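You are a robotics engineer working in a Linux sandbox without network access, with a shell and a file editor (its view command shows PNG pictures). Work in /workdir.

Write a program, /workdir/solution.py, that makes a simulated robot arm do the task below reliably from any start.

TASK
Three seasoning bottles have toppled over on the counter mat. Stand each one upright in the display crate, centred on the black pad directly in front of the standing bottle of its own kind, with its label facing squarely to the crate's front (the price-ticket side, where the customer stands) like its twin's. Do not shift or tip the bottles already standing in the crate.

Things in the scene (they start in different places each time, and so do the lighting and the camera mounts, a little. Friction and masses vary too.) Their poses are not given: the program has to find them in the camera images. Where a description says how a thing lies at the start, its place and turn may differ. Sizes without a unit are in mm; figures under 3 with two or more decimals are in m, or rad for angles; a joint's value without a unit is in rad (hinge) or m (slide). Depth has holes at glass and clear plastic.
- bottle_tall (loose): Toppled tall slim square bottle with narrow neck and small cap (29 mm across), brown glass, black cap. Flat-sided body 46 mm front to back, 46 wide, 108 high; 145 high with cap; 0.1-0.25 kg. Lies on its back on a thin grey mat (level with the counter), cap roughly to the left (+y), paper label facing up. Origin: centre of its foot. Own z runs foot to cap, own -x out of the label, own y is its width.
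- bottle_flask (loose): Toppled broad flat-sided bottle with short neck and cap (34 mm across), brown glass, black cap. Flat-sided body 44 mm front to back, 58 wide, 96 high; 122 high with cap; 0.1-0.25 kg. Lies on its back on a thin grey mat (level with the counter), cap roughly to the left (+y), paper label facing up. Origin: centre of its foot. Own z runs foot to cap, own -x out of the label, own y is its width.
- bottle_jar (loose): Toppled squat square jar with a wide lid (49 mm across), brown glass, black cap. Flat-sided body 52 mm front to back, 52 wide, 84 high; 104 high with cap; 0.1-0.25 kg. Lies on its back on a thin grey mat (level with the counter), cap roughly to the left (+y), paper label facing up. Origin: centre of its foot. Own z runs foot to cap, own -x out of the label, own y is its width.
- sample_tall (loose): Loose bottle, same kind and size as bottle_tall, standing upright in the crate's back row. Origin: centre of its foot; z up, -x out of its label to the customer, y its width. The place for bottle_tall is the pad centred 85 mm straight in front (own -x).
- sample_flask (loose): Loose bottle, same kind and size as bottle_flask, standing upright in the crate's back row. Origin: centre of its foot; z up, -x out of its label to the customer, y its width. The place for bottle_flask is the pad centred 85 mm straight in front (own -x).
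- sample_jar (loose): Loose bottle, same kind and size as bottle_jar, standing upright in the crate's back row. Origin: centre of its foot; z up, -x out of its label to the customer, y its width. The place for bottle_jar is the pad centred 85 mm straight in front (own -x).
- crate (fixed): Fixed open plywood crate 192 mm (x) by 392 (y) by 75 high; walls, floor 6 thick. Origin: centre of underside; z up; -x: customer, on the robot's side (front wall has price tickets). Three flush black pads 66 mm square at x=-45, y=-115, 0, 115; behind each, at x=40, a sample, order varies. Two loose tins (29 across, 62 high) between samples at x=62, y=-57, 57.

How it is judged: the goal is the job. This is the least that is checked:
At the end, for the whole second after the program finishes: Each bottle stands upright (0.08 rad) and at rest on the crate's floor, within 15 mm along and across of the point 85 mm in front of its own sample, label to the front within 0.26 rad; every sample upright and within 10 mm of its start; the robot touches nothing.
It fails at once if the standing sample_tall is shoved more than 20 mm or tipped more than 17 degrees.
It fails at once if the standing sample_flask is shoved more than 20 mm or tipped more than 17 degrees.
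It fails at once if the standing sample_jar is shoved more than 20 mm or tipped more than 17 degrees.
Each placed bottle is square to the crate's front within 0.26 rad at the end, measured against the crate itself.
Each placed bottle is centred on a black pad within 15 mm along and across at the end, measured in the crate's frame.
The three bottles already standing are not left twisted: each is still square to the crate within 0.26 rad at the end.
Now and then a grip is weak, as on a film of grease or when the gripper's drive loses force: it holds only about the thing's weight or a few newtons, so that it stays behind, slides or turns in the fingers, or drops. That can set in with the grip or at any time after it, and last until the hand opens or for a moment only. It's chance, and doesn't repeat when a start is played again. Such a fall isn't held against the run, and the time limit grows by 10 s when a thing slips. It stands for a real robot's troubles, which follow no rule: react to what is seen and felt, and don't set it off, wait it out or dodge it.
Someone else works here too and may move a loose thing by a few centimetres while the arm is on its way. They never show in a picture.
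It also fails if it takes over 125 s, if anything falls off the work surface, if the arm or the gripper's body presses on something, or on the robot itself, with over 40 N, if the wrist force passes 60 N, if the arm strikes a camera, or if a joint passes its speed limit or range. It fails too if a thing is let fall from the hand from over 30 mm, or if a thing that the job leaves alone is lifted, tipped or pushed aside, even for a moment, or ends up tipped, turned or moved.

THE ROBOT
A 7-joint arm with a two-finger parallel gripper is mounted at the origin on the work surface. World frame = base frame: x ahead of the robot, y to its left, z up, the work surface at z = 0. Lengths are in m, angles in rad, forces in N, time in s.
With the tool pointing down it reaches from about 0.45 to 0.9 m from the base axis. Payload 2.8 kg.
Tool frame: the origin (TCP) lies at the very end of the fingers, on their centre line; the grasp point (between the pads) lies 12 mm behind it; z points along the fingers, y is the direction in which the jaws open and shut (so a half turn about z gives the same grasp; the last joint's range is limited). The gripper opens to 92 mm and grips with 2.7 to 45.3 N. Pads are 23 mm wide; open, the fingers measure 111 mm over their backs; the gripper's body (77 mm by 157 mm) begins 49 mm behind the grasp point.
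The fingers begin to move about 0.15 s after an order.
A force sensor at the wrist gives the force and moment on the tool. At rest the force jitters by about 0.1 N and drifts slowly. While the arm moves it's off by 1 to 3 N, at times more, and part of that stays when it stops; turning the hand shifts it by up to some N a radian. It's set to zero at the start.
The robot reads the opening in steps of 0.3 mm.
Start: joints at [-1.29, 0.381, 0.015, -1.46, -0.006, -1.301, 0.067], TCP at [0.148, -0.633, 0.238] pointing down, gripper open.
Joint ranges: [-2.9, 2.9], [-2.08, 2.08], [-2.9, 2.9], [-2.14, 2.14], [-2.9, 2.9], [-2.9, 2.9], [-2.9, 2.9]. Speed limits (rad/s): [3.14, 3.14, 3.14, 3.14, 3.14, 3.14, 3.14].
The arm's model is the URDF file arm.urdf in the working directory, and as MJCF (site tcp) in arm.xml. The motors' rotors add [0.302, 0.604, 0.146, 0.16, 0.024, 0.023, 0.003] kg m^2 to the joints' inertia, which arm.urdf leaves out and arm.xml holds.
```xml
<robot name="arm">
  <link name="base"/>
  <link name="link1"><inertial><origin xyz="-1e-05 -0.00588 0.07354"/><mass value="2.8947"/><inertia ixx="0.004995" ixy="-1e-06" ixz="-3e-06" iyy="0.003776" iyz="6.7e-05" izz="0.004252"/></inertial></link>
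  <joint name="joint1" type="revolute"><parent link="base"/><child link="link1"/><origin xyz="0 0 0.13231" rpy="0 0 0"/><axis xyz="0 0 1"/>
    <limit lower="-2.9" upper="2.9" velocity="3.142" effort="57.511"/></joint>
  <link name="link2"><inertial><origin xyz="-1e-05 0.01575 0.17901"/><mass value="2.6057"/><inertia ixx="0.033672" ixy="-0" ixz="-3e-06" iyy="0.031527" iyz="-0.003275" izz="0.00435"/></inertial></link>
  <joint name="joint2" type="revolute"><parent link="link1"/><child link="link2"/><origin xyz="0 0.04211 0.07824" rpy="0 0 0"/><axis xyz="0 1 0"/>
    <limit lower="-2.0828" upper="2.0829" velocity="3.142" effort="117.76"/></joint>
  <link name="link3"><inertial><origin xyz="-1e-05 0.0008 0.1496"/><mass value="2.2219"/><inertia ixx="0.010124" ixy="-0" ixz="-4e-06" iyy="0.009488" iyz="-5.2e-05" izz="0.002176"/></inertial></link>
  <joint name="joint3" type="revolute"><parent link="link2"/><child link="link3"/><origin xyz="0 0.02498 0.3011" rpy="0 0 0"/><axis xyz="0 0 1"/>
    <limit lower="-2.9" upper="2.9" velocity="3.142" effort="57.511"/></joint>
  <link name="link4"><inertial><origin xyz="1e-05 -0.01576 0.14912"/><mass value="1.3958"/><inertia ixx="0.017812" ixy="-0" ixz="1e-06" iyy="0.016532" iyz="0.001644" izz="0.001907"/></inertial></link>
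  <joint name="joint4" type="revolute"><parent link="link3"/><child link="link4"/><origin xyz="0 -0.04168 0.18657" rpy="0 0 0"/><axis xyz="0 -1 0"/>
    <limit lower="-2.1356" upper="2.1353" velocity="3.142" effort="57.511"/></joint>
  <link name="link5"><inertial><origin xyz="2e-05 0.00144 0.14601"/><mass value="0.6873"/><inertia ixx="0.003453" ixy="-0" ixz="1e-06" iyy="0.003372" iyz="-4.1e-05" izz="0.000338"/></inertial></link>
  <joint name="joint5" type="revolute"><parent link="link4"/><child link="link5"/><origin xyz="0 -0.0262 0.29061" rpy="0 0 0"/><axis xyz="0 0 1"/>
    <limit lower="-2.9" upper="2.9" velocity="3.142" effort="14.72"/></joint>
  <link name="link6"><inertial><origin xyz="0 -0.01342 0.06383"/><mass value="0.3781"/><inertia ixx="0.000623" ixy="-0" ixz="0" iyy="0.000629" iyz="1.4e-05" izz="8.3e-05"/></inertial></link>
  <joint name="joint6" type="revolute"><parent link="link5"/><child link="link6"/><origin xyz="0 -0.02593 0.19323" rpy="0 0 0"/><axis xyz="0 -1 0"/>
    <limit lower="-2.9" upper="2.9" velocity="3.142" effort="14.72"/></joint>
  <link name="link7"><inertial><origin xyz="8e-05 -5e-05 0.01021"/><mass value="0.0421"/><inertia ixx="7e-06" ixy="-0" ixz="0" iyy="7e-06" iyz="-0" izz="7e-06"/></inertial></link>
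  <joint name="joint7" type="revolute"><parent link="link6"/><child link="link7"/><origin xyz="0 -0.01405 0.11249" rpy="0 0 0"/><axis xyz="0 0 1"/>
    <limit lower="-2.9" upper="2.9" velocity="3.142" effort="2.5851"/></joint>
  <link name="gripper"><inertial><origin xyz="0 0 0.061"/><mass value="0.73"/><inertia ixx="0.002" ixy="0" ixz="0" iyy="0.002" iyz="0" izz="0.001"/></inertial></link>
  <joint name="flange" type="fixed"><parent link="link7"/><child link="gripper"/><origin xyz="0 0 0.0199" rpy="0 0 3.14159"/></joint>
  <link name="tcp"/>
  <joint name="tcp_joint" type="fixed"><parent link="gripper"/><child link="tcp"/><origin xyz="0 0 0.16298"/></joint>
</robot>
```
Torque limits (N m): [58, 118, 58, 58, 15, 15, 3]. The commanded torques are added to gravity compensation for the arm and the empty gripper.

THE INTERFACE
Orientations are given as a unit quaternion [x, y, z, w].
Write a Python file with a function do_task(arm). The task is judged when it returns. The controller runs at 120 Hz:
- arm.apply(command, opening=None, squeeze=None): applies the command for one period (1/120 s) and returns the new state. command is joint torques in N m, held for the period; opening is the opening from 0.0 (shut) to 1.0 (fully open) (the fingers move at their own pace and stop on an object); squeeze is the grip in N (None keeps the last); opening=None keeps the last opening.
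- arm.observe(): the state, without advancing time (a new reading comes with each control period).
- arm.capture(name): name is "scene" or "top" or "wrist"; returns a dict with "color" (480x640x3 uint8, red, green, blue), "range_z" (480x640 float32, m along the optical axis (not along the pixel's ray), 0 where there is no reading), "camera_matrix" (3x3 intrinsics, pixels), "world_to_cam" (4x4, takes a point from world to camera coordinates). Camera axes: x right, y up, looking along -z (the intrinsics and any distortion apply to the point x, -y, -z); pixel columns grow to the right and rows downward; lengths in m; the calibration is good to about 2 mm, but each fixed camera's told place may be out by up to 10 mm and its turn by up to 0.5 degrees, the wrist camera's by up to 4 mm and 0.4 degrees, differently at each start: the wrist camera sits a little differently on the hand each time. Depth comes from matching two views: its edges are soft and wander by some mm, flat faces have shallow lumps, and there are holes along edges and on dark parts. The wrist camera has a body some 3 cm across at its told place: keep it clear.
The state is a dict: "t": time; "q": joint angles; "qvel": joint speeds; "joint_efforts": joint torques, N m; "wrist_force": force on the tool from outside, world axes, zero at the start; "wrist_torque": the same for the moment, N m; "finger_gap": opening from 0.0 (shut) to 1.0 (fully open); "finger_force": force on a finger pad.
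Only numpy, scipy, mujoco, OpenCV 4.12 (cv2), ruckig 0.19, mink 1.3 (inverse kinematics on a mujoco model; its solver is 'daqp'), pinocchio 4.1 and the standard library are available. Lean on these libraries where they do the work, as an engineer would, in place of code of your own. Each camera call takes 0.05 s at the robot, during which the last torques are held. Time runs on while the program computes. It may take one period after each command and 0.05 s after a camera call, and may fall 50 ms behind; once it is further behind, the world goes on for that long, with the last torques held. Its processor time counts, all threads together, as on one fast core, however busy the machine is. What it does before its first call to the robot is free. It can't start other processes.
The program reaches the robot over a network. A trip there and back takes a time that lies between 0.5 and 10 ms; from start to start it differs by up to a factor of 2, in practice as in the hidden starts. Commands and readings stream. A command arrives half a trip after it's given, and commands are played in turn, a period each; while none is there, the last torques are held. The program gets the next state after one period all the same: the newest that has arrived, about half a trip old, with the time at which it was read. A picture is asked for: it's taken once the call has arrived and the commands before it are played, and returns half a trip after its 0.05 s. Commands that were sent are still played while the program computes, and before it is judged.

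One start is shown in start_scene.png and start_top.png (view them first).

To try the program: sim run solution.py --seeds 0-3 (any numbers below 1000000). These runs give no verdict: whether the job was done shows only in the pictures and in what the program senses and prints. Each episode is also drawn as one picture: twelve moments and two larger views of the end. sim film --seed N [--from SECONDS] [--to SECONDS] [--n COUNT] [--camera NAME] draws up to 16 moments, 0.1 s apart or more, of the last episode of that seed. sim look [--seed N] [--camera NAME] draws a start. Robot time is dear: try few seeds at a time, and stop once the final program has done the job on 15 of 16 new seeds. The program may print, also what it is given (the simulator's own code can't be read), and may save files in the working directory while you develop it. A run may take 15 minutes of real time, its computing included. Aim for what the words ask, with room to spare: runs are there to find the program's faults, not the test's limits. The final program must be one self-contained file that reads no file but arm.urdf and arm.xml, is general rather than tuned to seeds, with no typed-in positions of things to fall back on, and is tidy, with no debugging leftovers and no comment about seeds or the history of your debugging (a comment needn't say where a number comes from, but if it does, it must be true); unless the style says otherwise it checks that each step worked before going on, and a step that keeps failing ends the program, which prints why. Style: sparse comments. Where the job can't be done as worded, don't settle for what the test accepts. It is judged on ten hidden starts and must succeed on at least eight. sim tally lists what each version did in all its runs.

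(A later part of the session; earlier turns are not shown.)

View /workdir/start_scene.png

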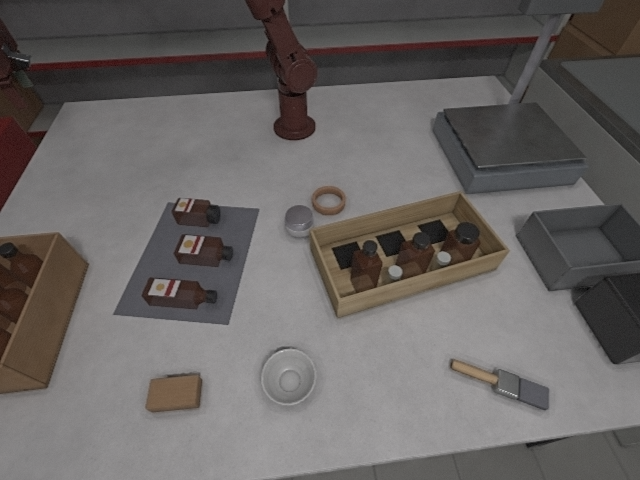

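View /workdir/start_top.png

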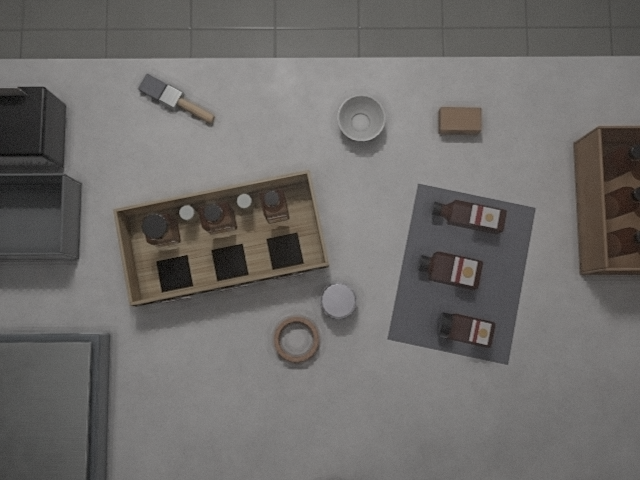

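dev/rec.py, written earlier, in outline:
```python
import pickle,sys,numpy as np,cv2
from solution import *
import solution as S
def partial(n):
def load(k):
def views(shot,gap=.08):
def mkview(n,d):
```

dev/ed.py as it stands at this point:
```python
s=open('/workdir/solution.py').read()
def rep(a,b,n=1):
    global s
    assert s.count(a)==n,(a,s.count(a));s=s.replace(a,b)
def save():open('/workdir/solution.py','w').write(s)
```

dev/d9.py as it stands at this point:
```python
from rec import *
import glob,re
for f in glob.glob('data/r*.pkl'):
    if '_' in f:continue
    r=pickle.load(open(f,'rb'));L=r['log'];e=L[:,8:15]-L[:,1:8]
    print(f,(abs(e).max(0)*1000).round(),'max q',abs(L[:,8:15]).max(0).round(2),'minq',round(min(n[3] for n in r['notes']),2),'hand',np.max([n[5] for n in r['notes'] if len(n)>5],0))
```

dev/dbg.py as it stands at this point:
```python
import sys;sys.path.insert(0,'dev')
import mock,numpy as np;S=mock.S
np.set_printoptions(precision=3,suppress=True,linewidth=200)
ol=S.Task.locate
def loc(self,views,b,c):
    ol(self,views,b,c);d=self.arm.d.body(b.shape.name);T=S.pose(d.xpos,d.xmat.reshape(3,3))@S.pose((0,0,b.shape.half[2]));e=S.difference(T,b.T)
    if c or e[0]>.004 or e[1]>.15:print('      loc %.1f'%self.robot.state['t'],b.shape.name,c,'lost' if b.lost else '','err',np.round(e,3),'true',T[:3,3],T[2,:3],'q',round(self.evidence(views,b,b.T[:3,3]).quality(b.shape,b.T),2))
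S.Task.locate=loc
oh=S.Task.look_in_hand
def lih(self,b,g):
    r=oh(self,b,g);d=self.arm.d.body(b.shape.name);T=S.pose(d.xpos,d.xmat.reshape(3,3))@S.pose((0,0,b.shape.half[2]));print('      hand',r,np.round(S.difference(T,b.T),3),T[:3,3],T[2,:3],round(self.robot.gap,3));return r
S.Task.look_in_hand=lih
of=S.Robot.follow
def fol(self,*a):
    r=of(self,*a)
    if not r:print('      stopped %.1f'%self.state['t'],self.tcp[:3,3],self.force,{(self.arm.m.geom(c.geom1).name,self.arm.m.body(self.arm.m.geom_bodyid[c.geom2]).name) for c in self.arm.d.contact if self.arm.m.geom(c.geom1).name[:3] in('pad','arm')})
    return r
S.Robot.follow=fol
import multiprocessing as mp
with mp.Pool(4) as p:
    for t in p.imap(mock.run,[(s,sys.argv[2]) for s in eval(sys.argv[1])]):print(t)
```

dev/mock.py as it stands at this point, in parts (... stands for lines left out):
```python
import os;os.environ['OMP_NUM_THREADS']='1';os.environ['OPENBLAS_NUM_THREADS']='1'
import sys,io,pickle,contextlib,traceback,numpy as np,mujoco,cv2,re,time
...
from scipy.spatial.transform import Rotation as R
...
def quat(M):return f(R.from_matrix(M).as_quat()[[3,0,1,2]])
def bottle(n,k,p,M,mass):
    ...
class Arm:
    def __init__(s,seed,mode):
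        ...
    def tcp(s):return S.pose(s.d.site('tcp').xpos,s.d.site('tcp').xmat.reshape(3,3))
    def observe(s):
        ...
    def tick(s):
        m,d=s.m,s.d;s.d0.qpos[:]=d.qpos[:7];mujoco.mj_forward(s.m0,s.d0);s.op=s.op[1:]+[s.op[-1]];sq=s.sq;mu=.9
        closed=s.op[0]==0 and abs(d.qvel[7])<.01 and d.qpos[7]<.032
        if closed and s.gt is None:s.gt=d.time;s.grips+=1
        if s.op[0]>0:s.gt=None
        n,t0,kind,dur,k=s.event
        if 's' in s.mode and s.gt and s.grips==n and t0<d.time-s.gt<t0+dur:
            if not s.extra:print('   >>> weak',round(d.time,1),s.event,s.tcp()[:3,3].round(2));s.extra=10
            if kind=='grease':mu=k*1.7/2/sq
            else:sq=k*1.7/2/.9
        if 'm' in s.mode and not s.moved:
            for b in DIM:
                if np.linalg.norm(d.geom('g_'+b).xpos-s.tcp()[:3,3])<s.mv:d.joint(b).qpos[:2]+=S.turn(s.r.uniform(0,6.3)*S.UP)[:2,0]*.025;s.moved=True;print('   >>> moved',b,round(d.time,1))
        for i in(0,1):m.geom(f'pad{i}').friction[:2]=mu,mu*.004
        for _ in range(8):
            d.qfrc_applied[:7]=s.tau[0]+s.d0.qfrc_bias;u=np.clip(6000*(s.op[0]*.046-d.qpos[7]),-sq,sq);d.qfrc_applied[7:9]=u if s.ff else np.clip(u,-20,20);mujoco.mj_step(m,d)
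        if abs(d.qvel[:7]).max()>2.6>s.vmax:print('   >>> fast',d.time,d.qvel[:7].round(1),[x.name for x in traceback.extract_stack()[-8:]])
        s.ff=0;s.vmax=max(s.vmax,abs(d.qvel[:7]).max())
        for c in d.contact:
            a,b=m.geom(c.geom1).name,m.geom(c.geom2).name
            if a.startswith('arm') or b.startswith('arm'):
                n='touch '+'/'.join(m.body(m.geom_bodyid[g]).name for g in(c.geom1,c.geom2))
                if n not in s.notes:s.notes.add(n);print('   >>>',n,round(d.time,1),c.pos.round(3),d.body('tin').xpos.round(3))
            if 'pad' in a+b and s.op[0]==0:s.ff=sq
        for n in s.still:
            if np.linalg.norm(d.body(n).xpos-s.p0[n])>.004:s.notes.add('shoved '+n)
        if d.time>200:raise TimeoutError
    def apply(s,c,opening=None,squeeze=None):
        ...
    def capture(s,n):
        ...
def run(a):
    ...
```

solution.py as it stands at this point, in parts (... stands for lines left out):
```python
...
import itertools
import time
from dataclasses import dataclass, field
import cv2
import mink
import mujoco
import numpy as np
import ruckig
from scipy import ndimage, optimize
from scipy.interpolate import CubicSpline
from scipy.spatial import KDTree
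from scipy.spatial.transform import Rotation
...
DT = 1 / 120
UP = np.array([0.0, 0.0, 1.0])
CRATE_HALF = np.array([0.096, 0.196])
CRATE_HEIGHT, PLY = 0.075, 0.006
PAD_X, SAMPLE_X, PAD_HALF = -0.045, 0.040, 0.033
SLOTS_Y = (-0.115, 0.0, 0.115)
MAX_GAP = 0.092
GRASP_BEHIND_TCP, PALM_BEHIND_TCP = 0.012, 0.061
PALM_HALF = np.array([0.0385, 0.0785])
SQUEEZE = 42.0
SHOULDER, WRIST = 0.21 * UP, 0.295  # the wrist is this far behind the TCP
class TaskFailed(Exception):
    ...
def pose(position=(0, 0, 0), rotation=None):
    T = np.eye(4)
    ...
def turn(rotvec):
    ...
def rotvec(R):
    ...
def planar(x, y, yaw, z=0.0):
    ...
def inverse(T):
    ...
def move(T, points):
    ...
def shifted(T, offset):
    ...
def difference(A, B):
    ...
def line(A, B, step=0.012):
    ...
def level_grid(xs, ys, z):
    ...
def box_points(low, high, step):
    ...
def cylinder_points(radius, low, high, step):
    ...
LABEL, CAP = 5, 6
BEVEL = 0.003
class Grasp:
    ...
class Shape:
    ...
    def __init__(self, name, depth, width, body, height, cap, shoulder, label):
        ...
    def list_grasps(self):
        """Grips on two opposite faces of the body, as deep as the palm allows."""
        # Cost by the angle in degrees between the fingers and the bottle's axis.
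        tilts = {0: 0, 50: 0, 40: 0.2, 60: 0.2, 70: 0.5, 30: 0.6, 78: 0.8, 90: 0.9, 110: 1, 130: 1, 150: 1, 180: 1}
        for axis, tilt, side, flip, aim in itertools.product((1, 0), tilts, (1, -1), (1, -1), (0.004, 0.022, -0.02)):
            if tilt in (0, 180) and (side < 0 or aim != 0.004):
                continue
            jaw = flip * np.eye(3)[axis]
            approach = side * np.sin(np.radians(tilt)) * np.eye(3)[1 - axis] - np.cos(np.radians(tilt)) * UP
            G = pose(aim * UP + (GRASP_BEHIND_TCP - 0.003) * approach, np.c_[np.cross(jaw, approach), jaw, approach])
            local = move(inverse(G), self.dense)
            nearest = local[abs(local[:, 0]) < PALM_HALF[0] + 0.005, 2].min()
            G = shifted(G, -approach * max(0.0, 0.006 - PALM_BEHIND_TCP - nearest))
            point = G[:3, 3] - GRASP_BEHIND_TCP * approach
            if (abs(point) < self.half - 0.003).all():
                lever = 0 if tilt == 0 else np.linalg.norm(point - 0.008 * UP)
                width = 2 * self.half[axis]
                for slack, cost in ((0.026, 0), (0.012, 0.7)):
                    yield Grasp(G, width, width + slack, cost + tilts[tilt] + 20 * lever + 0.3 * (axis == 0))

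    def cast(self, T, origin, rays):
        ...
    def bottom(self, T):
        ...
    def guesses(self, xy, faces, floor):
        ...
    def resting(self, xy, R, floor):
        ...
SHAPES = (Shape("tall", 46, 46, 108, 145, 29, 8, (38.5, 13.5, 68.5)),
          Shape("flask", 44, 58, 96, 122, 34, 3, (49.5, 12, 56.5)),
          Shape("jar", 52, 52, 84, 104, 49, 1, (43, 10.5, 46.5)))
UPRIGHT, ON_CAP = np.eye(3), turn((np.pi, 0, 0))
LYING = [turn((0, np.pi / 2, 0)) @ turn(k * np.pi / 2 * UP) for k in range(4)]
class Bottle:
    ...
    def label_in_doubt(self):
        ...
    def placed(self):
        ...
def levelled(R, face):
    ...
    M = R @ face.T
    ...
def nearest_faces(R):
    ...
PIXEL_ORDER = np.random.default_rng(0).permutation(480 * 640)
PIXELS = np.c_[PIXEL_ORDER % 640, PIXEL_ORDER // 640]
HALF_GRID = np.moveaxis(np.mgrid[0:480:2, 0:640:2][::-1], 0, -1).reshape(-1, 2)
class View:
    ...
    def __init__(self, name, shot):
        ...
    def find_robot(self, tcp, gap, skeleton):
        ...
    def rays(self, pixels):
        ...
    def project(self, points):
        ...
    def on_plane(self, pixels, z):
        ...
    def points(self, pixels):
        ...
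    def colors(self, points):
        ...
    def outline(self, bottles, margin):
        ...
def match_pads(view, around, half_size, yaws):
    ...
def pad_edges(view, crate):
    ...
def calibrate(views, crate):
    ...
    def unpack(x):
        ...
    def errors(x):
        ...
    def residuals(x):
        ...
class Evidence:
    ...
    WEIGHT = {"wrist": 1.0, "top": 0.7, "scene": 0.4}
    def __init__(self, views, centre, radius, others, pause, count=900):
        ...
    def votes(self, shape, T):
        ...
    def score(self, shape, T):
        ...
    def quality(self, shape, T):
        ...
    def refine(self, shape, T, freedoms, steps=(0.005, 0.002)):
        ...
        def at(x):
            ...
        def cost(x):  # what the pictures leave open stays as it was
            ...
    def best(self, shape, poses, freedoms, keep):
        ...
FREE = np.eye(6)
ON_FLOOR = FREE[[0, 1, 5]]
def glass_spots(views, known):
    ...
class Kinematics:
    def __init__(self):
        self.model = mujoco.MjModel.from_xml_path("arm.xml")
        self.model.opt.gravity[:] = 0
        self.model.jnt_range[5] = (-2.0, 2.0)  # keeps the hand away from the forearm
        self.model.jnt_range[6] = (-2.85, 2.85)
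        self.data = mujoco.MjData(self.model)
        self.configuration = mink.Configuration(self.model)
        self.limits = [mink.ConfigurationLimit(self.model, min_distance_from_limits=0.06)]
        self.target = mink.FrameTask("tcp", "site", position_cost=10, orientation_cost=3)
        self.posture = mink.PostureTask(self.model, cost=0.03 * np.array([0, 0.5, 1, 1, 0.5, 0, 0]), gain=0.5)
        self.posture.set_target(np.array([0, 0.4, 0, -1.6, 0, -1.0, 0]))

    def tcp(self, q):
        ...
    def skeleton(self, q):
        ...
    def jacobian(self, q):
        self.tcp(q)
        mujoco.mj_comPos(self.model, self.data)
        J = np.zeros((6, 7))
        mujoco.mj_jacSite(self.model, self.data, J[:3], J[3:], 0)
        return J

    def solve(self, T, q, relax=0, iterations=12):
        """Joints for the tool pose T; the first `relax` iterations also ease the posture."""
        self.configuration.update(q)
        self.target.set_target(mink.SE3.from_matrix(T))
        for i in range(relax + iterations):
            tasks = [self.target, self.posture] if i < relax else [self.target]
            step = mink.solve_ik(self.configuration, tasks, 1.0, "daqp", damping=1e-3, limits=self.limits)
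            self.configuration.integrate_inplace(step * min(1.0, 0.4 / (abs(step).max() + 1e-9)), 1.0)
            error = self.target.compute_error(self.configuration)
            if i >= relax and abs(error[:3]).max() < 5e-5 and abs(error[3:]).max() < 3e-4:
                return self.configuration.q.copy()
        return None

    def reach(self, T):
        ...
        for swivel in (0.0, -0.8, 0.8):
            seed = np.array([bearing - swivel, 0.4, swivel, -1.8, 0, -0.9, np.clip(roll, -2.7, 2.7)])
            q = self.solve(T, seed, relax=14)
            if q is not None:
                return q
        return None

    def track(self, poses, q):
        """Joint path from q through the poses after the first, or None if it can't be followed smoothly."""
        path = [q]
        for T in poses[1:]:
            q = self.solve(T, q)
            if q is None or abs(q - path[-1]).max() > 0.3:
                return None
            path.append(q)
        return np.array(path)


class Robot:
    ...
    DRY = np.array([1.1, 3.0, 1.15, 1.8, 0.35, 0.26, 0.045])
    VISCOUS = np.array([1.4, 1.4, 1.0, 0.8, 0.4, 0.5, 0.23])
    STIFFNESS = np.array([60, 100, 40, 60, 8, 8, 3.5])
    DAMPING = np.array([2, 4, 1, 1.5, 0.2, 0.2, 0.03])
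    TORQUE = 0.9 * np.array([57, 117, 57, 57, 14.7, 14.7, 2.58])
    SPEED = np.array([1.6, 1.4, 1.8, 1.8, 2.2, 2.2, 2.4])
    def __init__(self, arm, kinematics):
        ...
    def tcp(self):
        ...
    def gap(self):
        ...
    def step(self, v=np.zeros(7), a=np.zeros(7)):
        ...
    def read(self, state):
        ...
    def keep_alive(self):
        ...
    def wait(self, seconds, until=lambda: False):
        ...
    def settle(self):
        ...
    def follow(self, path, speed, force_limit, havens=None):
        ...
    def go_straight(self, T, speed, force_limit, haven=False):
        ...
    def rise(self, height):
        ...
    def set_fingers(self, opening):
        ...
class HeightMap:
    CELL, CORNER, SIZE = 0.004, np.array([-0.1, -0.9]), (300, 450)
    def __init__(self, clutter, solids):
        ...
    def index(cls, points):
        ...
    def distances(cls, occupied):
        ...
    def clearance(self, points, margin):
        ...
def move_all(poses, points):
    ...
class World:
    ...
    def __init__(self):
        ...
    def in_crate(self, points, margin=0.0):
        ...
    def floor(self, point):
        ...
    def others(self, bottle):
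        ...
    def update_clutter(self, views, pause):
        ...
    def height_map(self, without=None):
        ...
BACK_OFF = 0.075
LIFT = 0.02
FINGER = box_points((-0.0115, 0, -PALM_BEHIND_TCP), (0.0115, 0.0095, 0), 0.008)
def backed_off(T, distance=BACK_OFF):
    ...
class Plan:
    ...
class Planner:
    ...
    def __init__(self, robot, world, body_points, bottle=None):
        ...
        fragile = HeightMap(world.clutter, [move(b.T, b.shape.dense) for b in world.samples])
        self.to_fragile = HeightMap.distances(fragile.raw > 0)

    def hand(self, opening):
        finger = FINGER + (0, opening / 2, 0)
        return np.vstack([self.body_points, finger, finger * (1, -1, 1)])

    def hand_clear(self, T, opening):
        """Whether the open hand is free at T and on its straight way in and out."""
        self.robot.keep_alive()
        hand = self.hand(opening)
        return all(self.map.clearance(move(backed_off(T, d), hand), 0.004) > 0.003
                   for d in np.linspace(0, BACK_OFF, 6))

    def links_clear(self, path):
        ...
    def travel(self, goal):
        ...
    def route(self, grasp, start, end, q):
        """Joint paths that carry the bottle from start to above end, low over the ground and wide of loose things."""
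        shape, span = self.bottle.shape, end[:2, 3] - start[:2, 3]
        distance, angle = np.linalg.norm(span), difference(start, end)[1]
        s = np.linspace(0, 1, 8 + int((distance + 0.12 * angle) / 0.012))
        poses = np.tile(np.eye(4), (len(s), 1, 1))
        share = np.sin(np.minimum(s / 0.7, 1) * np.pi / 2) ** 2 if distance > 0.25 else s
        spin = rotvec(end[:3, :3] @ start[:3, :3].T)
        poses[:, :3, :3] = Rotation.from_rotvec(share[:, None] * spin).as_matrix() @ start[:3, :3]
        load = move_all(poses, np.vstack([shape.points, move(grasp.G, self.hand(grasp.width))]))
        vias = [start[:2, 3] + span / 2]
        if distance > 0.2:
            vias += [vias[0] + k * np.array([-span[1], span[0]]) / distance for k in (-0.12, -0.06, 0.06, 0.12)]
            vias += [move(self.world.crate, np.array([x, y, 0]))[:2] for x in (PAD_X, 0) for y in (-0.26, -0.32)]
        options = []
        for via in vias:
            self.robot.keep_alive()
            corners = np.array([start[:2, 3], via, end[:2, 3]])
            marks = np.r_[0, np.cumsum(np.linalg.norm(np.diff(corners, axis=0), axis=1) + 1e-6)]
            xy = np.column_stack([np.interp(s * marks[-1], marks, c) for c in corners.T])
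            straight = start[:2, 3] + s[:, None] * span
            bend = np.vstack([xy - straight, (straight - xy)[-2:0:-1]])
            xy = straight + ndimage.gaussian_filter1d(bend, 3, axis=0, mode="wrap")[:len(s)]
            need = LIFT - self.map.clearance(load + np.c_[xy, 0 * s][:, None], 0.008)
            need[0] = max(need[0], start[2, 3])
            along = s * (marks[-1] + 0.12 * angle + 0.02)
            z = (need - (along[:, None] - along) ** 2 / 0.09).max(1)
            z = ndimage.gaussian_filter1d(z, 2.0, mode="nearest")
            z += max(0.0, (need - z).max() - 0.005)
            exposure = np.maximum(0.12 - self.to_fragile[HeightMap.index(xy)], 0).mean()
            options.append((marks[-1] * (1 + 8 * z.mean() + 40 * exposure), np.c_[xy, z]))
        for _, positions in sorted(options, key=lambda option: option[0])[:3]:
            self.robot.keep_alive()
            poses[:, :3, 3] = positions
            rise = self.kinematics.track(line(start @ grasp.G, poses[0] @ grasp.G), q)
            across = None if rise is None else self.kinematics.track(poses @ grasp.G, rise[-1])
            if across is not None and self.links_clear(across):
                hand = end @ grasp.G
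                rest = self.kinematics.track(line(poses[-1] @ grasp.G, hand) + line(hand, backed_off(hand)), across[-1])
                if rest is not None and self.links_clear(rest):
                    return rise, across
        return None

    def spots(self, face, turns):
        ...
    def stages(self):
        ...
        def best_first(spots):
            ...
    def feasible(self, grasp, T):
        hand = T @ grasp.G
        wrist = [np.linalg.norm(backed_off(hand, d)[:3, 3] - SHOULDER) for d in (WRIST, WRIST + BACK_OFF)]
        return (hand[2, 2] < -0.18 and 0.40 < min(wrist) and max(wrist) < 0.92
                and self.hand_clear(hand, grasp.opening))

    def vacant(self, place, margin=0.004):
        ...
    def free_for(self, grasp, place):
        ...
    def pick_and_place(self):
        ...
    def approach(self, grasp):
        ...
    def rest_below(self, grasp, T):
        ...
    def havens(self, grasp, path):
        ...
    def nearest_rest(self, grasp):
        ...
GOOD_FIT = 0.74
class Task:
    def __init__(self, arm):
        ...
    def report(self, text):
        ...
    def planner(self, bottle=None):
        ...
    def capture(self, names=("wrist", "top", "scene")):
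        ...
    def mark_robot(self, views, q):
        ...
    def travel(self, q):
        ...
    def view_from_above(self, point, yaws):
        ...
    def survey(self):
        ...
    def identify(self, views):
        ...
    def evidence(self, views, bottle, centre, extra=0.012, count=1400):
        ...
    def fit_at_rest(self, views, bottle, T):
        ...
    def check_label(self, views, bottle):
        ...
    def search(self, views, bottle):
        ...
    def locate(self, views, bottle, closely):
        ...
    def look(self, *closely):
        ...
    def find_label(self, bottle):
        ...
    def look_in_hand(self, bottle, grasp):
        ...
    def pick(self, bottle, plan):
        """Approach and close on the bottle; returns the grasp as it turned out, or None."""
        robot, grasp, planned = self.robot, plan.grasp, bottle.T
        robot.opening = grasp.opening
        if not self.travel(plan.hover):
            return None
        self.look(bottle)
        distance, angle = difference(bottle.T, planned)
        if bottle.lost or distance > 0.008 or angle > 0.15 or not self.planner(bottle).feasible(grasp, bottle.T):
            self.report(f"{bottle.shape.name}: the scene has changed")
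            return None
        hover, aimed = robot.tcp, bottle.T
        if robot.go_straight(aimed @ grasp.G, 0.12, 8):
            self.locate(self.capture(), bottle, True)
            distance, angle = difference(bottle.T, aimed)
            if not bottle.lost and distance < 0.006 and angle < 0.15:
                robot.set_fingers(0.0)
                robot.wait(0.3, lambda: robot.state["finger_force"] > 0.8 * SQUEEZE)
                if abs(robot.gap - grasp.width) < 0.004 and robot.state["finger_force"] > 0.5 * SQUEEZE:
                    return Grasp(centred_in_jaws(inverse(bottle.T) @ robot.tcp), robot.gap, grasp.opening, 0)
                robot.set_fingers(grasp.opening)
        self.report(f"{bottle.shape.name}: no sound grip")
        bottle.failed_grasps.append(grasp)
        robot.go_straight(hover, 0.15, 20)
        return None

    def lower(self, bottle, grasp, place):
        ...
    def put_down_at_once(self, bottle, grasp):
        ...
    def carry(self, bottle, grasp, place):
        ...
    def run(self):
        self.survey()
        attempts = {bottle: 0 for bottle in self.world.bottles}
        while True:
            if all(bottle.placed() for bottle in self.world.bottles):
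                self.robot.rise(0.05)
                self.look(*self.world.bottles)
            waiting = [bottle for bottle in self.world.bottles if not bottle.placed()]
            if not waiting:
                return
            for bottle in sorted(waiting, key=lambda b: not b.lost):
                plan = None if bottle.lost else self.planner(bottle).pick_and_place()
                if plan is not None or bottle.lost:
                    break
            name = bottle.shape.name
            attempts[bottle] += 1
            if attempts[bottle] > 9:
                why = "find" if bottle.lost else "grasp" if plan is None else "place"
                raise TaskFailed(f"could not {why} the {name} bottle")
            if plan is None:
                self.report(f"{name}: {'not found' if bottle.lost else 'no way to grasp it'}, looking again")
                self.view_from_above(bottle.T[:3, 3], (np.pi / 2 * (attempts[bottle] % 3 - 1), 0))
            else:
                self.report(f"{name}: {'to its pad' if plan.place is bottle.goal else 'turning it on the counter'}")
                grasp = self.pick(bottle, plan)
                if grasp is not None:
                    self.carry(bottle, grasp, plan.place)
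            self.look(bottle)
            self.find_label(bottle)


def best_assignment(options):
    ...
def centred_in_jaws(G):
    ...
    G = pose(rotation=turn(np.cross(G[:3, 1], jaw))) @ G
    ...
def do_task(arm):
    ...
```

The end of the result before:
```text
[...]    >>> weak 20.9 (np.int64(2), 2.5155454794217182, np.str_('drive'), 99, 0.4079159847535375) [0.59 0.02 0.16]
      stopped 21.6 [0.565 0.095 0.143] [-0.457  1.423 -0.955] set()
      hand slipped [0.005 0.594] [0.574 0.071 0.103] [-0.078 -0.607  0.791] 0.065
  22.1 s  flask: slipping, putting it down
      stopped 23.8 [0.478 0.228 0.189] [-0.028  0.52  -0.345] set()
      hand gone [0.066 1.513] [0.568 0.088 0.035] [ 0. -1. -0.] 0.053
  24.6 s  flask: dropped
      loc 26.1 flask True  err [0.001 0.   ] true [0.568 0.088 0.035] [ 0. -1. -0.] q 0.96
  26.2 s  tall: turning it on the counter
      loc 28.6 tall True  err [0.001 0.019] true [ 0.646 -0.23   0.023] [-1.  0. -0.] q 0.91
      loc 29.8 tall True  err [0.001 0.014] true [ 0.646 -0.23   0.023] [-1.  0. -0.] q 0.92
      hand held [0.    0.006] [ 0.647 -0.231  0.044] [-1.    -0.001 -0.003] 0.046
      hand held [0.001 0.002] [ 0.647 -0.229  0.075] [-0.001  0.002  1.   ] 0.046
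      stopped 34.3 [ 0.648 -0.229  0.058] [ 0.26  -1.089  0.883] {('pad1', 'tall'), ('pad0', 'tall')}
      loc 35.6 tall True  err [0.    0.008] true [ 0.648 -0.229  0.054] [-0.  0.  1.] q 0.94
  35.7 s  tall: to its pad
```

```bash
cd /workdir; cat > dev/d10.py <<'E'
from rec import *
import glob
for f in glob.glob('data/r*.pkl'):
    if '_' in f:continue
    r=load(f[6:-4]);S_=[s for s in r['shots'] if s[3]]
    for j in range(3):
        for a,b in zip(S_,S_[1:]):
            A,B=a[3][j][1],b[3][j][1]
            if abs(A[2,3]-B[2,3])<.002 and difference(A,B)[0]>.004:print(f,round(a[0],1),a[3][j][0],B[:3,3]-A[:3,3],difference(A,B)[1])
E
python3 dev/d10.py; sed -i "s/'q',round(self.evidence/b.sides,'q',round(self.evidence/" dev/dbg.py; python3 dev/dbg.py "[426]*12" smd > dev/o.txt; grep == dev/o.txt; awk '/^==/{f=($3=="FAIL");n=0;p=0} />>> weak/{p=1} f&&p&&n++<26' dev/o.txt | head -60
```

```text
== 426 OK t=73 mm=[0.5 0.1 0.9] rad=[0.03 0.   0.01] v=2.39 F=6 set()
== 426 OK t=76 mm=[0.2 2.9 0.3] rad=[0.01 0.03 0.01] v=2.39 F=7 set()
== 426 OK t=73 mm=[0.4 0.3 1. ] rad=[0.02 0.01 0.01] v=2.39 F=5 set()
== 426 OK t=72 mm=[0.4 0.4 1. ] rad=[0. 0. 0.] v=2.39 F=6 set()
== 426 OK t=63 mm=[0.4 0.4 3.2] rad=[0.01 0.02 0.  ] v=2.39 F=6 set()
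== 426 OK t=64 mm=[0.3 0.5 1.7] rad=[0.01 0.   0.  ] v=2.39 F=5 set()
== 426 OK t=74 mm=[0.2 0.2 1.2] rad=[0.01 0.   0.01] v=2.39 F=6 set()
== 426 OK t=63 mm=[0.2 0.2 5.5] rad=[0.01 0.   0.  ] v=2.39 F=5 set()
== 426 OK t=63 mm=[0.2 0.3 6.7] rad=[0.   0.01 0.  ] v=2.39 F=6 set()
== 426 OK t=63 mm=[0.4 0.4 3.1] rad=[0.01 0.01 0.  ] v=2.39 F=6 set()
== 426 OK t=63 mm=[0.6 0.3 5.6] rad=[0.02 0.   0.  ] v=2.39 F=5 set()
== 426 OK t=79 mm=[0.4 2.8 0.7] rad=[0.01 0.03 0.  ] v=2.39 F=6 set()
```

```bash
cd /workdir; cat > dev/e8.py <<'E'
from ed import *
rep('''            self.locate(self.capture(), bottle, True)
            distance, angle = difference(bottle.T, aimed)
            if not bottle.lost and distance < 0.006 and angle < 0.15:
''','''            evidence = self.evidence(self.capture(), bottle, aimed[:3, 3])
            bottle.T = evidence.refine(bottle.shape, aimed, ON_FLOOR)
            distance, angle = difference(bottle.T, aimed)
            if evidence.quality(bottle.shape, bottle.T) > 0.5 and distance < 0.006 and angle < 0.15:
''')
rep("((0.026, 0), (0.012, 0.7))","((0.026, 0), (0.012, 0.7), (0.006, 2))")
rep('''    def hand_clear(self, T, opening):''','''    def hand_clear(self, T, grasp):''')
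rep('''        hand = self.hand(opening)
        return all(self.map.clearance(move(backed_off(T, d), hand), 0.004) > 0.003''','''        hand, margin = self.hand(grasp.opening), 0.004 if grasp.opening > grasp.width + 0.01 else 0
        return all(self.map.clearance(move(backed_off(T, d), hand), margin) > 0.003''')
rep('''        return (hand[2, 2] < -0.18 and 0.40 < min(wrist) and max(wrist) < 0.92
                and self.hand_clear(hand, grasp.opening))''','''        return hand[2, 2] < -0.18 and 0.40 < min(wrist) and max(wrist) < 0.92 and self.hand_clear(hand, grasp)''')
save()
E
cd dev; python3 e8.py; cd ..; sed -i 's/\*.025;s.moved=True;print(\(.*\))$/*(.04 if "M" in s.mode else .025);s.moved=True;print(\1);break/' dev/mock.py; grep -n "moved=True" dev/mock.py | cut -c1-60; python3 dev/mock.py "list(range(500,540))+[429]" smM > dev/m.txt; grep -E '==|fast|Trace|confirm' dev/m.txt | grep -vE 'OK t=[678].* v=2.[34].* F=[1-3]?. set\(\)'; grep -c 'OK t' dev/m.txt
```

```text
64:                if np.linalg.norm(d.geom('g_'+b).xpos-s.t
== 505 OK t=101 mm=[1.7 4.3 0.8] rad=[0.03 0.02 0.  ] v=2.39 F=10 {'touch link3/world'}
== 518 FAIL t=62 mm=[449.2 573.7 420.4] rad=[2.16 2.17 0.7 ] v=2.41 F=22 {'shoved tin'}
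== 520 OK t=72 mm=[0.  0.1 1.7] rad=[0.01 0.01 0.  ] v=2.76 F=34 set()
   >>> fast 7.000000022399684 [ 0.3 -0.4  0.1  0.6 -0.9 -0.7 -2.8] ['do_task', 'run', 'pick', 'go_straight', 'follow', 'step', 'apply', 'tick']
40
```

```bash
cd /workdir; for s in 505 518 520; do awk "/^== /{p=(\$2==$s)} p" dev/m.txt; done;  python3 dev/dbg.py "[505,518,520]" smM | awk '/^==/{n=0;p=0;print} />>> /{p=1} p&&n++<34'
```

```text
== 505 OK t=101 mm=[1.7 4.3 0.8] rad=[0.03 0.02 0.  ] v=2.39 F=10 {'touch link3/world'}
   4.7 s  tall: turning it on the counter
   >>> moved tall 6.9
   7.1 s  tall: no sound grip
   8.0 s  tall: turning it on the counter
  16.0 s  tall: to its pad
  25.7 s  jar: turning it on the counter
  35.1 s  jar: to its pad
   >>> weak 39.0 (np.int64(4), 0.3982419217881232, np.str_('grease'), np.float64(99.0), 1.5986582233715954) [ 0.41 -0.31  0.07]
  41.9 s  jar: to its pad
  47.7 s  jar: to its pad
  53.3 s  jar: to its pad
  59.0 s  jar: to its pad
  64.6 s  jar: to its pad
  70.2 s  jar: to its pad
   >>> touch link3/world 77.8 [0.176 0.449 0.1  ] [ 0.451 -0.103  0.025]
  80.3 s  flask: turning it on the counter
  90.4 s  flask: to its pad
 101.1 s  all three bottles stand on their pads
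== 518 FAIL t=62 mm=[449.2 573.7 420.4] rad=[2.16 2.17 0.7 ] v=2.41 F=22 {'shoved tin'}
   4.8 s  jar: turning it on the counter
   >>> moved jar 7.9
   8.0 s  jar: no sound grip
   9.2 s  jar: turning it on the counter
  11.2 s  jar: the scene has changed
  11.8 s  jar: turning it on the counter
  18.5 s  jar: turning it on the counter
  26.9 s  jar: to its pad
   >>> weak 32.7 (np.int64(3), 2.762247432370195, np.str_('drive'), np.float64(99.0), 0.6001432708860877) [ 0.37 -0.1   0.12]
  33.7 s  jar: slipping, putting it down
  35.2 s  jar: the grip has weakened, putting it down
  37.4 s  jar: turning it on the counter
  40.4 s  jar: no sound grip
  41.6 s  jar: turning it on the counter
  43.3 s  jar: no sound grip
  44.5 s  jar: turning it on the counter
  53.1 s  jar: turning it on the counter
  61.7 s  giving up: could not place the jar bottle
== 520 OK t=72 mm=[0.  0.1 1.7] rad=[0.01 0.01 0.  ] v=2.76 F=34 set()
   4.7 s  flask: turning it on the counter
   >>> moved flask 7.0
   >>> fast 7.000000022399684 [ 0.3 -0.4  0.1  0.6 -0.9 -0.7 -2.8] ['do_task', 'run', 'pick', 'go_straight', 'follow', 'step', 'apply', 'tick']
   7.1 s  flask: no sound grip
   8.1 s  flask: turning it on the counter
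  16.2 s  flask: to its pad
  26.0 s  tall: turning it on the counter
  34.8 s  tall: to its pad
   >>> weak 42.3 (np.int64(4), 4.470696985995936, np.str_('grease'), np.float64(99.0), 1.4097850872064246) [0.52 0.22 0.12]
  45.0 s  tall: to its pad
  52.4 s  jar: turning it on the counter
  61.5 s  jar: to its pad
  72.3 s  all three bottles stand on their pads
== 505 FAIL t=80 mm=[484.3 567.8   0.6] rad=[2.13 1.24 0.01] v=2.39 F=8 set()
   >>> moved tall 6.8
      stopped 7.0 [ 0.638 -0.287  0.054] [ 0.131 -0.018  0.123] set()
   7.0 s  tall: no sound grip
      loc 7.7 tall True  err [0.    0.002] true [ 0.671 -0.294  0.023] [-1.  0. -0.] [  0. -60. -60. -60.] q 0.94
   7.8 s  tall: turning it on the counter
      loc 8.7 tall True  err [0.    0.004] true [ 0.671 -0.294  0.023] [-1.  0. -0.] [  0. -60. -60. -60.] q 0.94
      hand held [0.001 0.002] [ 0.67  -0.295  0.043] [-1.     0.002 -0.006] 0.046
      hand held [0.001 0.003] [ 0.67  -0.293  0.075] [-0.002  0.001  1.   ] 0.046
      stopped 14.2 [ 0.674 -0.288  0.055] [-0.203 -0.91   0.151] {('pad1', 'tall'), ('pad0', 'tall')}
      loc 15.5 tall True  err [0.001 0.003] true [ 0.671 -0.293  0.054] [-0.  0.  1.] [  0. -60. -60. -60.] q 0.95
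  15.6 s  tall: to its pad
      loc 17.2 tall True  err [0.   0.01] true [ 0.671 -0.293  0.054] [-0.  0.  1.] [  0. -60. -60. -60.] q 0.96
      hand held [0.    0.008] [ 0.671 -0.294  0.074] [-0.002 -0.     1.   ] 0.046
      hand held [0.    0.008] [0.576 0.351 0.08 ] [-0.     0.002  1.   ] 0.046
      stopped 23.7 [0.576 0.351 0.096] [-0.827 -0.197  2.866] {('pad1', 'tall'), ('pad0', 'tall')}
      loc 25.0 tall True  err [0.001 0.014] true [0.576 0.351 0.06 ] [-0.  0.  1.] [  0. -60. -60. -60.] q 0.96
  25.2 s  jar: turning it on the counter
      loc 27.8 jar True  err [0.001 0.001] true [ 0.408 -0.288  0.026] [-1.  0. -0.] [  0. -60. -60. -60.] q 0.94
      hand held [0.    0.002] [ 0.407 -0.289  0.046] [-1.    -0.004 -0.   ] 0.052
      hand held [0.001 0.001] [ 0.408 -0.312  0.064] [0.001 0.001 1.   ] 0.052
      stopped 33.2 [ 0.407 -0.314  0.047] [-0.593  0.236 -0.688] {('pad1', 'jar'), ('pad0', 'jar')}
      loc 34.5 jar True  err [0.001 0.035] true [ 0.408 -0.312  0.042] [-0.  0.  1.] [  0. -60. -60. -60.] q 0.95
  34.6 s  jar: to its pad
      loc 36.6 jar True  err [0.001 0.018] true [ 0.408 -0.312  0.042] [-0.  0.  1.] [  0. -60. -60. -60.] q 0.95
   >>> weak 38.4 (np.int64(4), 0.3982419217881232, np.str_('grease'), np.float64(99.0), 1.5986582233715954) [ 0.41 -0.31  0.07]
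      hand held [0.001 0.011] [ 0.407 -0.313  0.059] [ 0.014 -0.001  1.   ] 0.052
      hand held [0.001 0.024] [ 0.407 -0.314  0.057] [ 0.03  -0.001  1.   ] 0.052
      stopped 40.0 [ 0.409 -0.312  0.059] [ 0.328  0.319 -0.258] {('pad1', 'jar'), ('pad0', 'jar')}
      loc 41.3 jar True  err [0.    0.003] true [ 0.408 -0.313  0.042] [0. 0. 1.] [  0. -60. -60. -60.] q 0.94
  41.3 s  jar: to its pad
      loc 41.9 jar True  err [0.001 0.002] true [ 0.408 -0.313  0.042] [0. 0. 1.] [  0. -60. -60. -60.] q 0.95
      hand held [0.    0.001] [ 0.408 -0.312  0.062] [ 0.002 -0.003  1.   ] 0.052
      hand held [0.    0.002] [ 0.409 -0.312  0.062] [ 0.002 -0.003  1.   ] 0.052
      stopped 45.6 [ 0.408 -0.312  0.049] [0.561 0.008 3.185] {('pad1', 'jar'), ('pad0', 'jar')}
== 518 OK t=72 mm=[0.4 0.2 0.6] rad=[0.   0.02 0.02] v=2.39 F=27 {'touch tall/gripper'}
   >>> moved jar 7.8
      stopped 7.9 [ 0.393 -0.29   0.056] [-0.45   0.74   2.107] set()
   7.9 s  jar: no sound grip
      loc 8.6 jar True  err [0.001 0.004] true [ 0.43  -0.282  0.026] [-1.  0. -0.] [  0. -60. -60. -60.] q 0.97
   8.9 s  jar: turning it on the counter
      loc 10.0 jar True  err [0.    0.014] true [ 0.43  -0.282  0.026] [-1.  0. -0.] [  0. -60. -60. -60.] q 0.95
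  11.2 s  jar: no sound grip
      loc 12.3 jar True  err [0.002 0.026] true [ 0.43  -0.282  0.026] [-1.  0. -0.] [  0. -60. -60. -60.] q 0.94
  12.4 s  jar: turning it on the counter
      loc 14.7 jar True  err [0.    0.004] true [ 0.43  -0.282  0.026] [-1.  0. -0.] [  0. -60. -60. -60.] q 0.94
      hand held [0.    0.002] [ 0.43  -0.282  0.046] [-1.    -0.001 -0.002] 0.052
      hand held [0.001 0.001] [ 0.406 -0.304  0.063] [ 0.003 -0.001  1.   ] 0.052
      stopped 20.4 [ 0.407 -0.301  0.045] [ 0.44  -0.167 -0.4  ] {('pad1', 'jar'), ('pad0', 'jar')}
      loc 21.7 jar True  err [0.001 0.005] true [ 0.406 -0.304  0.042] [-0.  0.  1.] [  0. -60. -60. -60.] q 0.94
  21.8 s  jar: to its pad
      loc 24.6 jar True  err [0.    0.019] true [ 0.406 -0.304  0.042] [-0.  0.  1.] [  0. -60. -60. -60.] q 0.93
      hand held [0.001 0.019] [ 0.407 -0.304  0.062] [ 0.002 -0.002  1.   ] 0.052
      hand held [0.001 0.019] [0.508 0.355 0.133] [ 0.001 -0.     1.   ] 0.052
      stopped 32.5 [0.507 0.355 0.055] [-0.473  0.082  1.769] {('pad1', 'jar'), ('pad0', 'jar')}
      loc 33.8 jar True  err [0.   0.01] true [0.508 0.355 0.048] [-0.  0.  1.] [  0. -60. -60. -60.] q 0.95
  33.9 s  tall: turning it on the counter
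      loc 36.0 tall True  err [0.    0.001] true [ 0.503 -0.28   0.023] [-1.  0. -0.] [  0. -60. -60. -60.] q 0.95
      hand held [0.    0.002] [ 0.502 -0.28   0.042] [-1.    -0.006  0.002] 0.046
   >>> weak 40.2 (np.int64(3), 2.762247432370195, np.str_('drive'), np.float64(99.0), 0.6001432708860877) [ 0.5  -0.28  0.08]
      stopped 40.3 [ 0.502 -0.28   0.079] [ 0.44  -0.328 -2.133] set()
  40.3 s  tall: the grip has weakened, putting it down
   >>> touch tall/gripper 40.6 [ 0.505 -0.297  0.134] [ 0.436 -0.087  0.025]
      loc 42.1 tall True  err [0.001 0.025] true [ 0.504 -0.293  0.054] [0. 0. 1.] [  0. -60. -60. -60.] q 0.95
  42.1 s  tall: to its pad
      loc 43.6 tall True  err [0.    0.026] true [ 0.504 -0.293  0.054] [0. 0. 1.] [  0. -60. -60. -60.] q 0.95
      hand held [0.    0.024] [ 0.504 -0.292  0.074] [ 0.001 -0.002  1.   ] 0.046
      hand held [0.    0.024] [0.52  0.241 0.079] [-0.002  0.001  1.   ] 0.046
      stopped 50.6 [0.52  0.241 0.097] [-0.429  0.228  1.043] {('pad1', 'tall'), ('pad0', 'tall')}
      loc 51.9 tall True  err [0.    0.028] true [0.52  0.241 0.06 ] [-0.  0.  1.] [  0. -60. -60. -60.] q 0.95
== 520 OK t=68 mm=[0.1 1.7 2.3] rad=[0.02 0.   0.02] v=3.84 F=11 set()
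   >>> moved flask 7.0
   >>> fast 6.983333355679685 [ 0.4 -0.3  0.3  1.3 -0.8 -3.8  0.3] ['run', 'pick', 'go_straight', 'fol', 'follow', 'step', 'apply', 'tick']
      stopped 7.1 [ 0.538 -0.279  0.056] [0.999 0.068 1.016] set()
   7.1 s  flask: no sound grip
      loc 7.9 flask True  err [0.001 0.016] true [ 0.498 -0.289  0.022] [-1. -0. -0.] [  0. -60. -60. -60.] q 0.97
   8.0 s  flask: turning it on the counter
      loc 10.2 flask True  err [0.    0.001] true [ 0.498 -0.289  0.022] [-1. -0. -0.] [  0. -60. -60. -60.] q 0.98
      hand held [0.    0.003] [ 0.498 -0.29   0.042] [-1.     0.001 -0.003] 0.058
      hand held [0.001 0.002] [ 0.349 -0.414  0.068] [-0.001  0.     1.   ] 0.058
      stopped 16.2 [ 0.352 -0.407  0.026] [ 0.295 -0.789  0.041] {('pad0', 'flask'), ('pad1', 'flask')}
      loc 17.5 flask True  err [0.001 0.013] true [ 0.349 -0.414  0.048] [0. 0. 1.] [  0. -60. -60. -60.] q 0.94
  17.6 s  flask: to its pad
      loc 19.5 flask True  err [0.001 0.022] true [ 0.349 -0.414  0.048] [0. 0. 1.] [  0. -60. -60. -60.] q 0.94
      hand held [0.003 0.021] [ 0.349 -0.413  0.068] [0.001 0.001 1.   ] 0.058
      hand held [0.002 0.022] [0.526 0.33  0.126] [-0.001  0.001  1.   ] 0.058
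      stopped 27.9 [0.526 0.33  0.074] [-0.014 -0.119 -0.229] {('pad0', 'flask'), ('pad1', 'flask')}
      loc 29.2 flask True  err [0.001 0.017] true [0.526 0.33  0.054] [-0.  0.  1.] [  0. -60. -60. -60.] q 0.95
  29.3 s  tall: turning it on the counter
      loc 31.9 tall True  err [0.001 0.017] true [ 0.655 -0.284  0.023] [-1.  0. -0.] [  0. -60. -60. -60.] q 0.95
      hand held [0.    0.004] [ 0.655 -0.285  0.043] [-1.     0.002 -0.004] 0.046
      hand held [0.001 0.005] [ 0.654 -0.285  0.074] [-0.005  0.001  1.   ] 0.046
      stopped 37.4 [ 0.654 -0.285  0.058] [ 0.2   -1.714  1.571] {('pad1', 'tall'), ('pad0', 'tall')}
      loc 38.7 tall True  err [0.    0.001] true [ 0.655 -0.285  0.054] [-0.  0.  1.] [  0. -60. -60. -60.] q 0.94
  38.8 s  tall: to its pad
      loc 40.3 tall True  err [0.    0.001] true [ 0.655 -0.285  0.054] [-0.  0.  1.] [  0. -60. -60. -60.] q 0.93
      hand held [0.    0.004] [ 0.654 -0.285  0.074] [-0.001  0.003  1.   ] 0.046
      hand held [0.    0.001] [0.524 0.216 0.08 ] [0.    0.006 1.   ] 0.046
   >>> weak 46.2 (np.int64(4), 4.470696985995936, np.str_('grease'), np.float64(99.0), 1.4097850872064246) [0.53 0.22 0.1 ]
      stopped 46.5 [0.525 0.215 0.099] [-0.431 -0.609 -0.688] {('pad1', 'tall'), ('pad0', 'tall')}
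      loc 47.7 tall True  err [0.001 0.   ] true [0.523 0.216 0.06 ] [0. 0. 1.] [  0. -60. -60. -60.] q 0.96
  47.9 s  jar: turning it on the counter
      loc 50.0 jar True  err [0.001 0.001] true [ 0.43  -0.293  0.026] [-1.  0. -0.] [  0. -60. -60. -60.] q 0.95
      hand held [0.    0.002] [ 0.43  -0.293  0.046] [-1.    -0.004  0.   ] 0.052
      hand held [0.001 0.001] [ 0.429 -0.292  0.064] [-0.     0.001  1.   ] 0.052
```

```bash
cd /workdir; cat > dev/e9.py <<'E'
from ed import *
rep('''        self.model.jnt_range[5] =''','''        self.model.jnt_range[1] = (-1.0, 1.4)  # keeps the elbow up
        self.model.jnt_range[5] =''')
rep("0.5, 0, 0]), gain=0.5)","0.5, 0, 0]))")
rep('''    def solve(self, T, q, relax=0, iterations=12):
        """Joints for the tool pose T; the first `relax` iterations also ease the posture."""
''','''    def solve(self, T, q, relax=0, gain=0.5, iterations=12):
        """Joints for the tool pose T; the first `relax` iterations also ease the posture, by the gain each."""
        self.posture.gain = gain
''')
rep("def track(self, poses, q):","def track(self, poses, q, relax=0):")
rep("q = self.solve(T, q)\n","q = self.solve(T, q, relax, 0.04)\n")
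rep("self.kinematics.track(poses @ grasp.G, rise[-1])","self.kinematics.track(poses @ grasp.G, rise[-1], int(distance > 0.2))")
rep('''            options.append((marks[-1] * (1 + 8 * z.mean() + 40 * exposure), np''','''            cramped = np.maximum(0.5 - np.linalg.norm(xy, axis=1), 0).mean()
            options.append((marks[-1] * (1 + 8 * z.mean() + 40 * exposure + 50 * cramped), np''')
rep("option[0])[:3]:","option[0])[:4]:")
rep('''                if grasp is not None:
                    self.carry(bottle, grasp, plan.place)
''','''                if grasp is not None:
                    self.carry(bottle, grasp, plan.place)
                    if difference(bottle.T, plan.place)[0] > 0.05:
                        bottle.failed_grasps.append(plan.grasp)
''')
save()
E
cd dev; python3 e9.py; cd ..; awk 'length>120{print FNR": "$0}' solution.py; python3 dev/mock.py "list(range(600,660))+[505,505,518,518]" sm > dev/m.txt; grep -E '==|fast|Trace|confirm' dev/m.txt | grep -vE 'OK t=[567].* v=2.[34].* F=[1-3]?. set\(\)'; grep -c 'OK t' dev/m.txt
```

```text
== 608 OK t=62 mm=[0.2 0.4 1. ] rad=[0.   0.04 0.01] v=2.39 F=6 {'touch tall/gripper'}
== 611 OK t=63 mm=[0.3 2.2 2.6] rad=[0.01 0.01 0.  ] v=3.20 F=12 set()
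   >>> fast 6.833333355199693 [ 0.2 -0.2  0.4  0.8 -1.1 -3.2 -1.8] ['do_task', 'run', 'pick', 'go_straight', 'follow', 'step', 'apply', 'tick']
== 614 OK t=64 mm=[1.9 2.2 0.7] rad=[0.03 0.01 0.01] v=2.40 F=11 {'touch tall/gripper'}
== 652 OK t=60 mm=[2.2 1.  1.6] rad=[0. 0. 0.] v=2.39 F=7 {'touch jar/gripper'}
== 653 OK t=63 mm=[2.4 2.3 2.7] rad=[0.   0.01 0.01] v=2.39 F=19 {'touch tall/gripper'}
== 518 OK t=67 mm=[0.3 0.4 2.7] rad=[0.01 0.02 0.  ] v=2.39 F=26 {'touch tall/gripper'}
== 518 OK t=66 mm=[0.3 0.1 1.8] rad=[0.   0.01 0.02] v=2.39 F=26 {'touch tall/gripper'}
64
```

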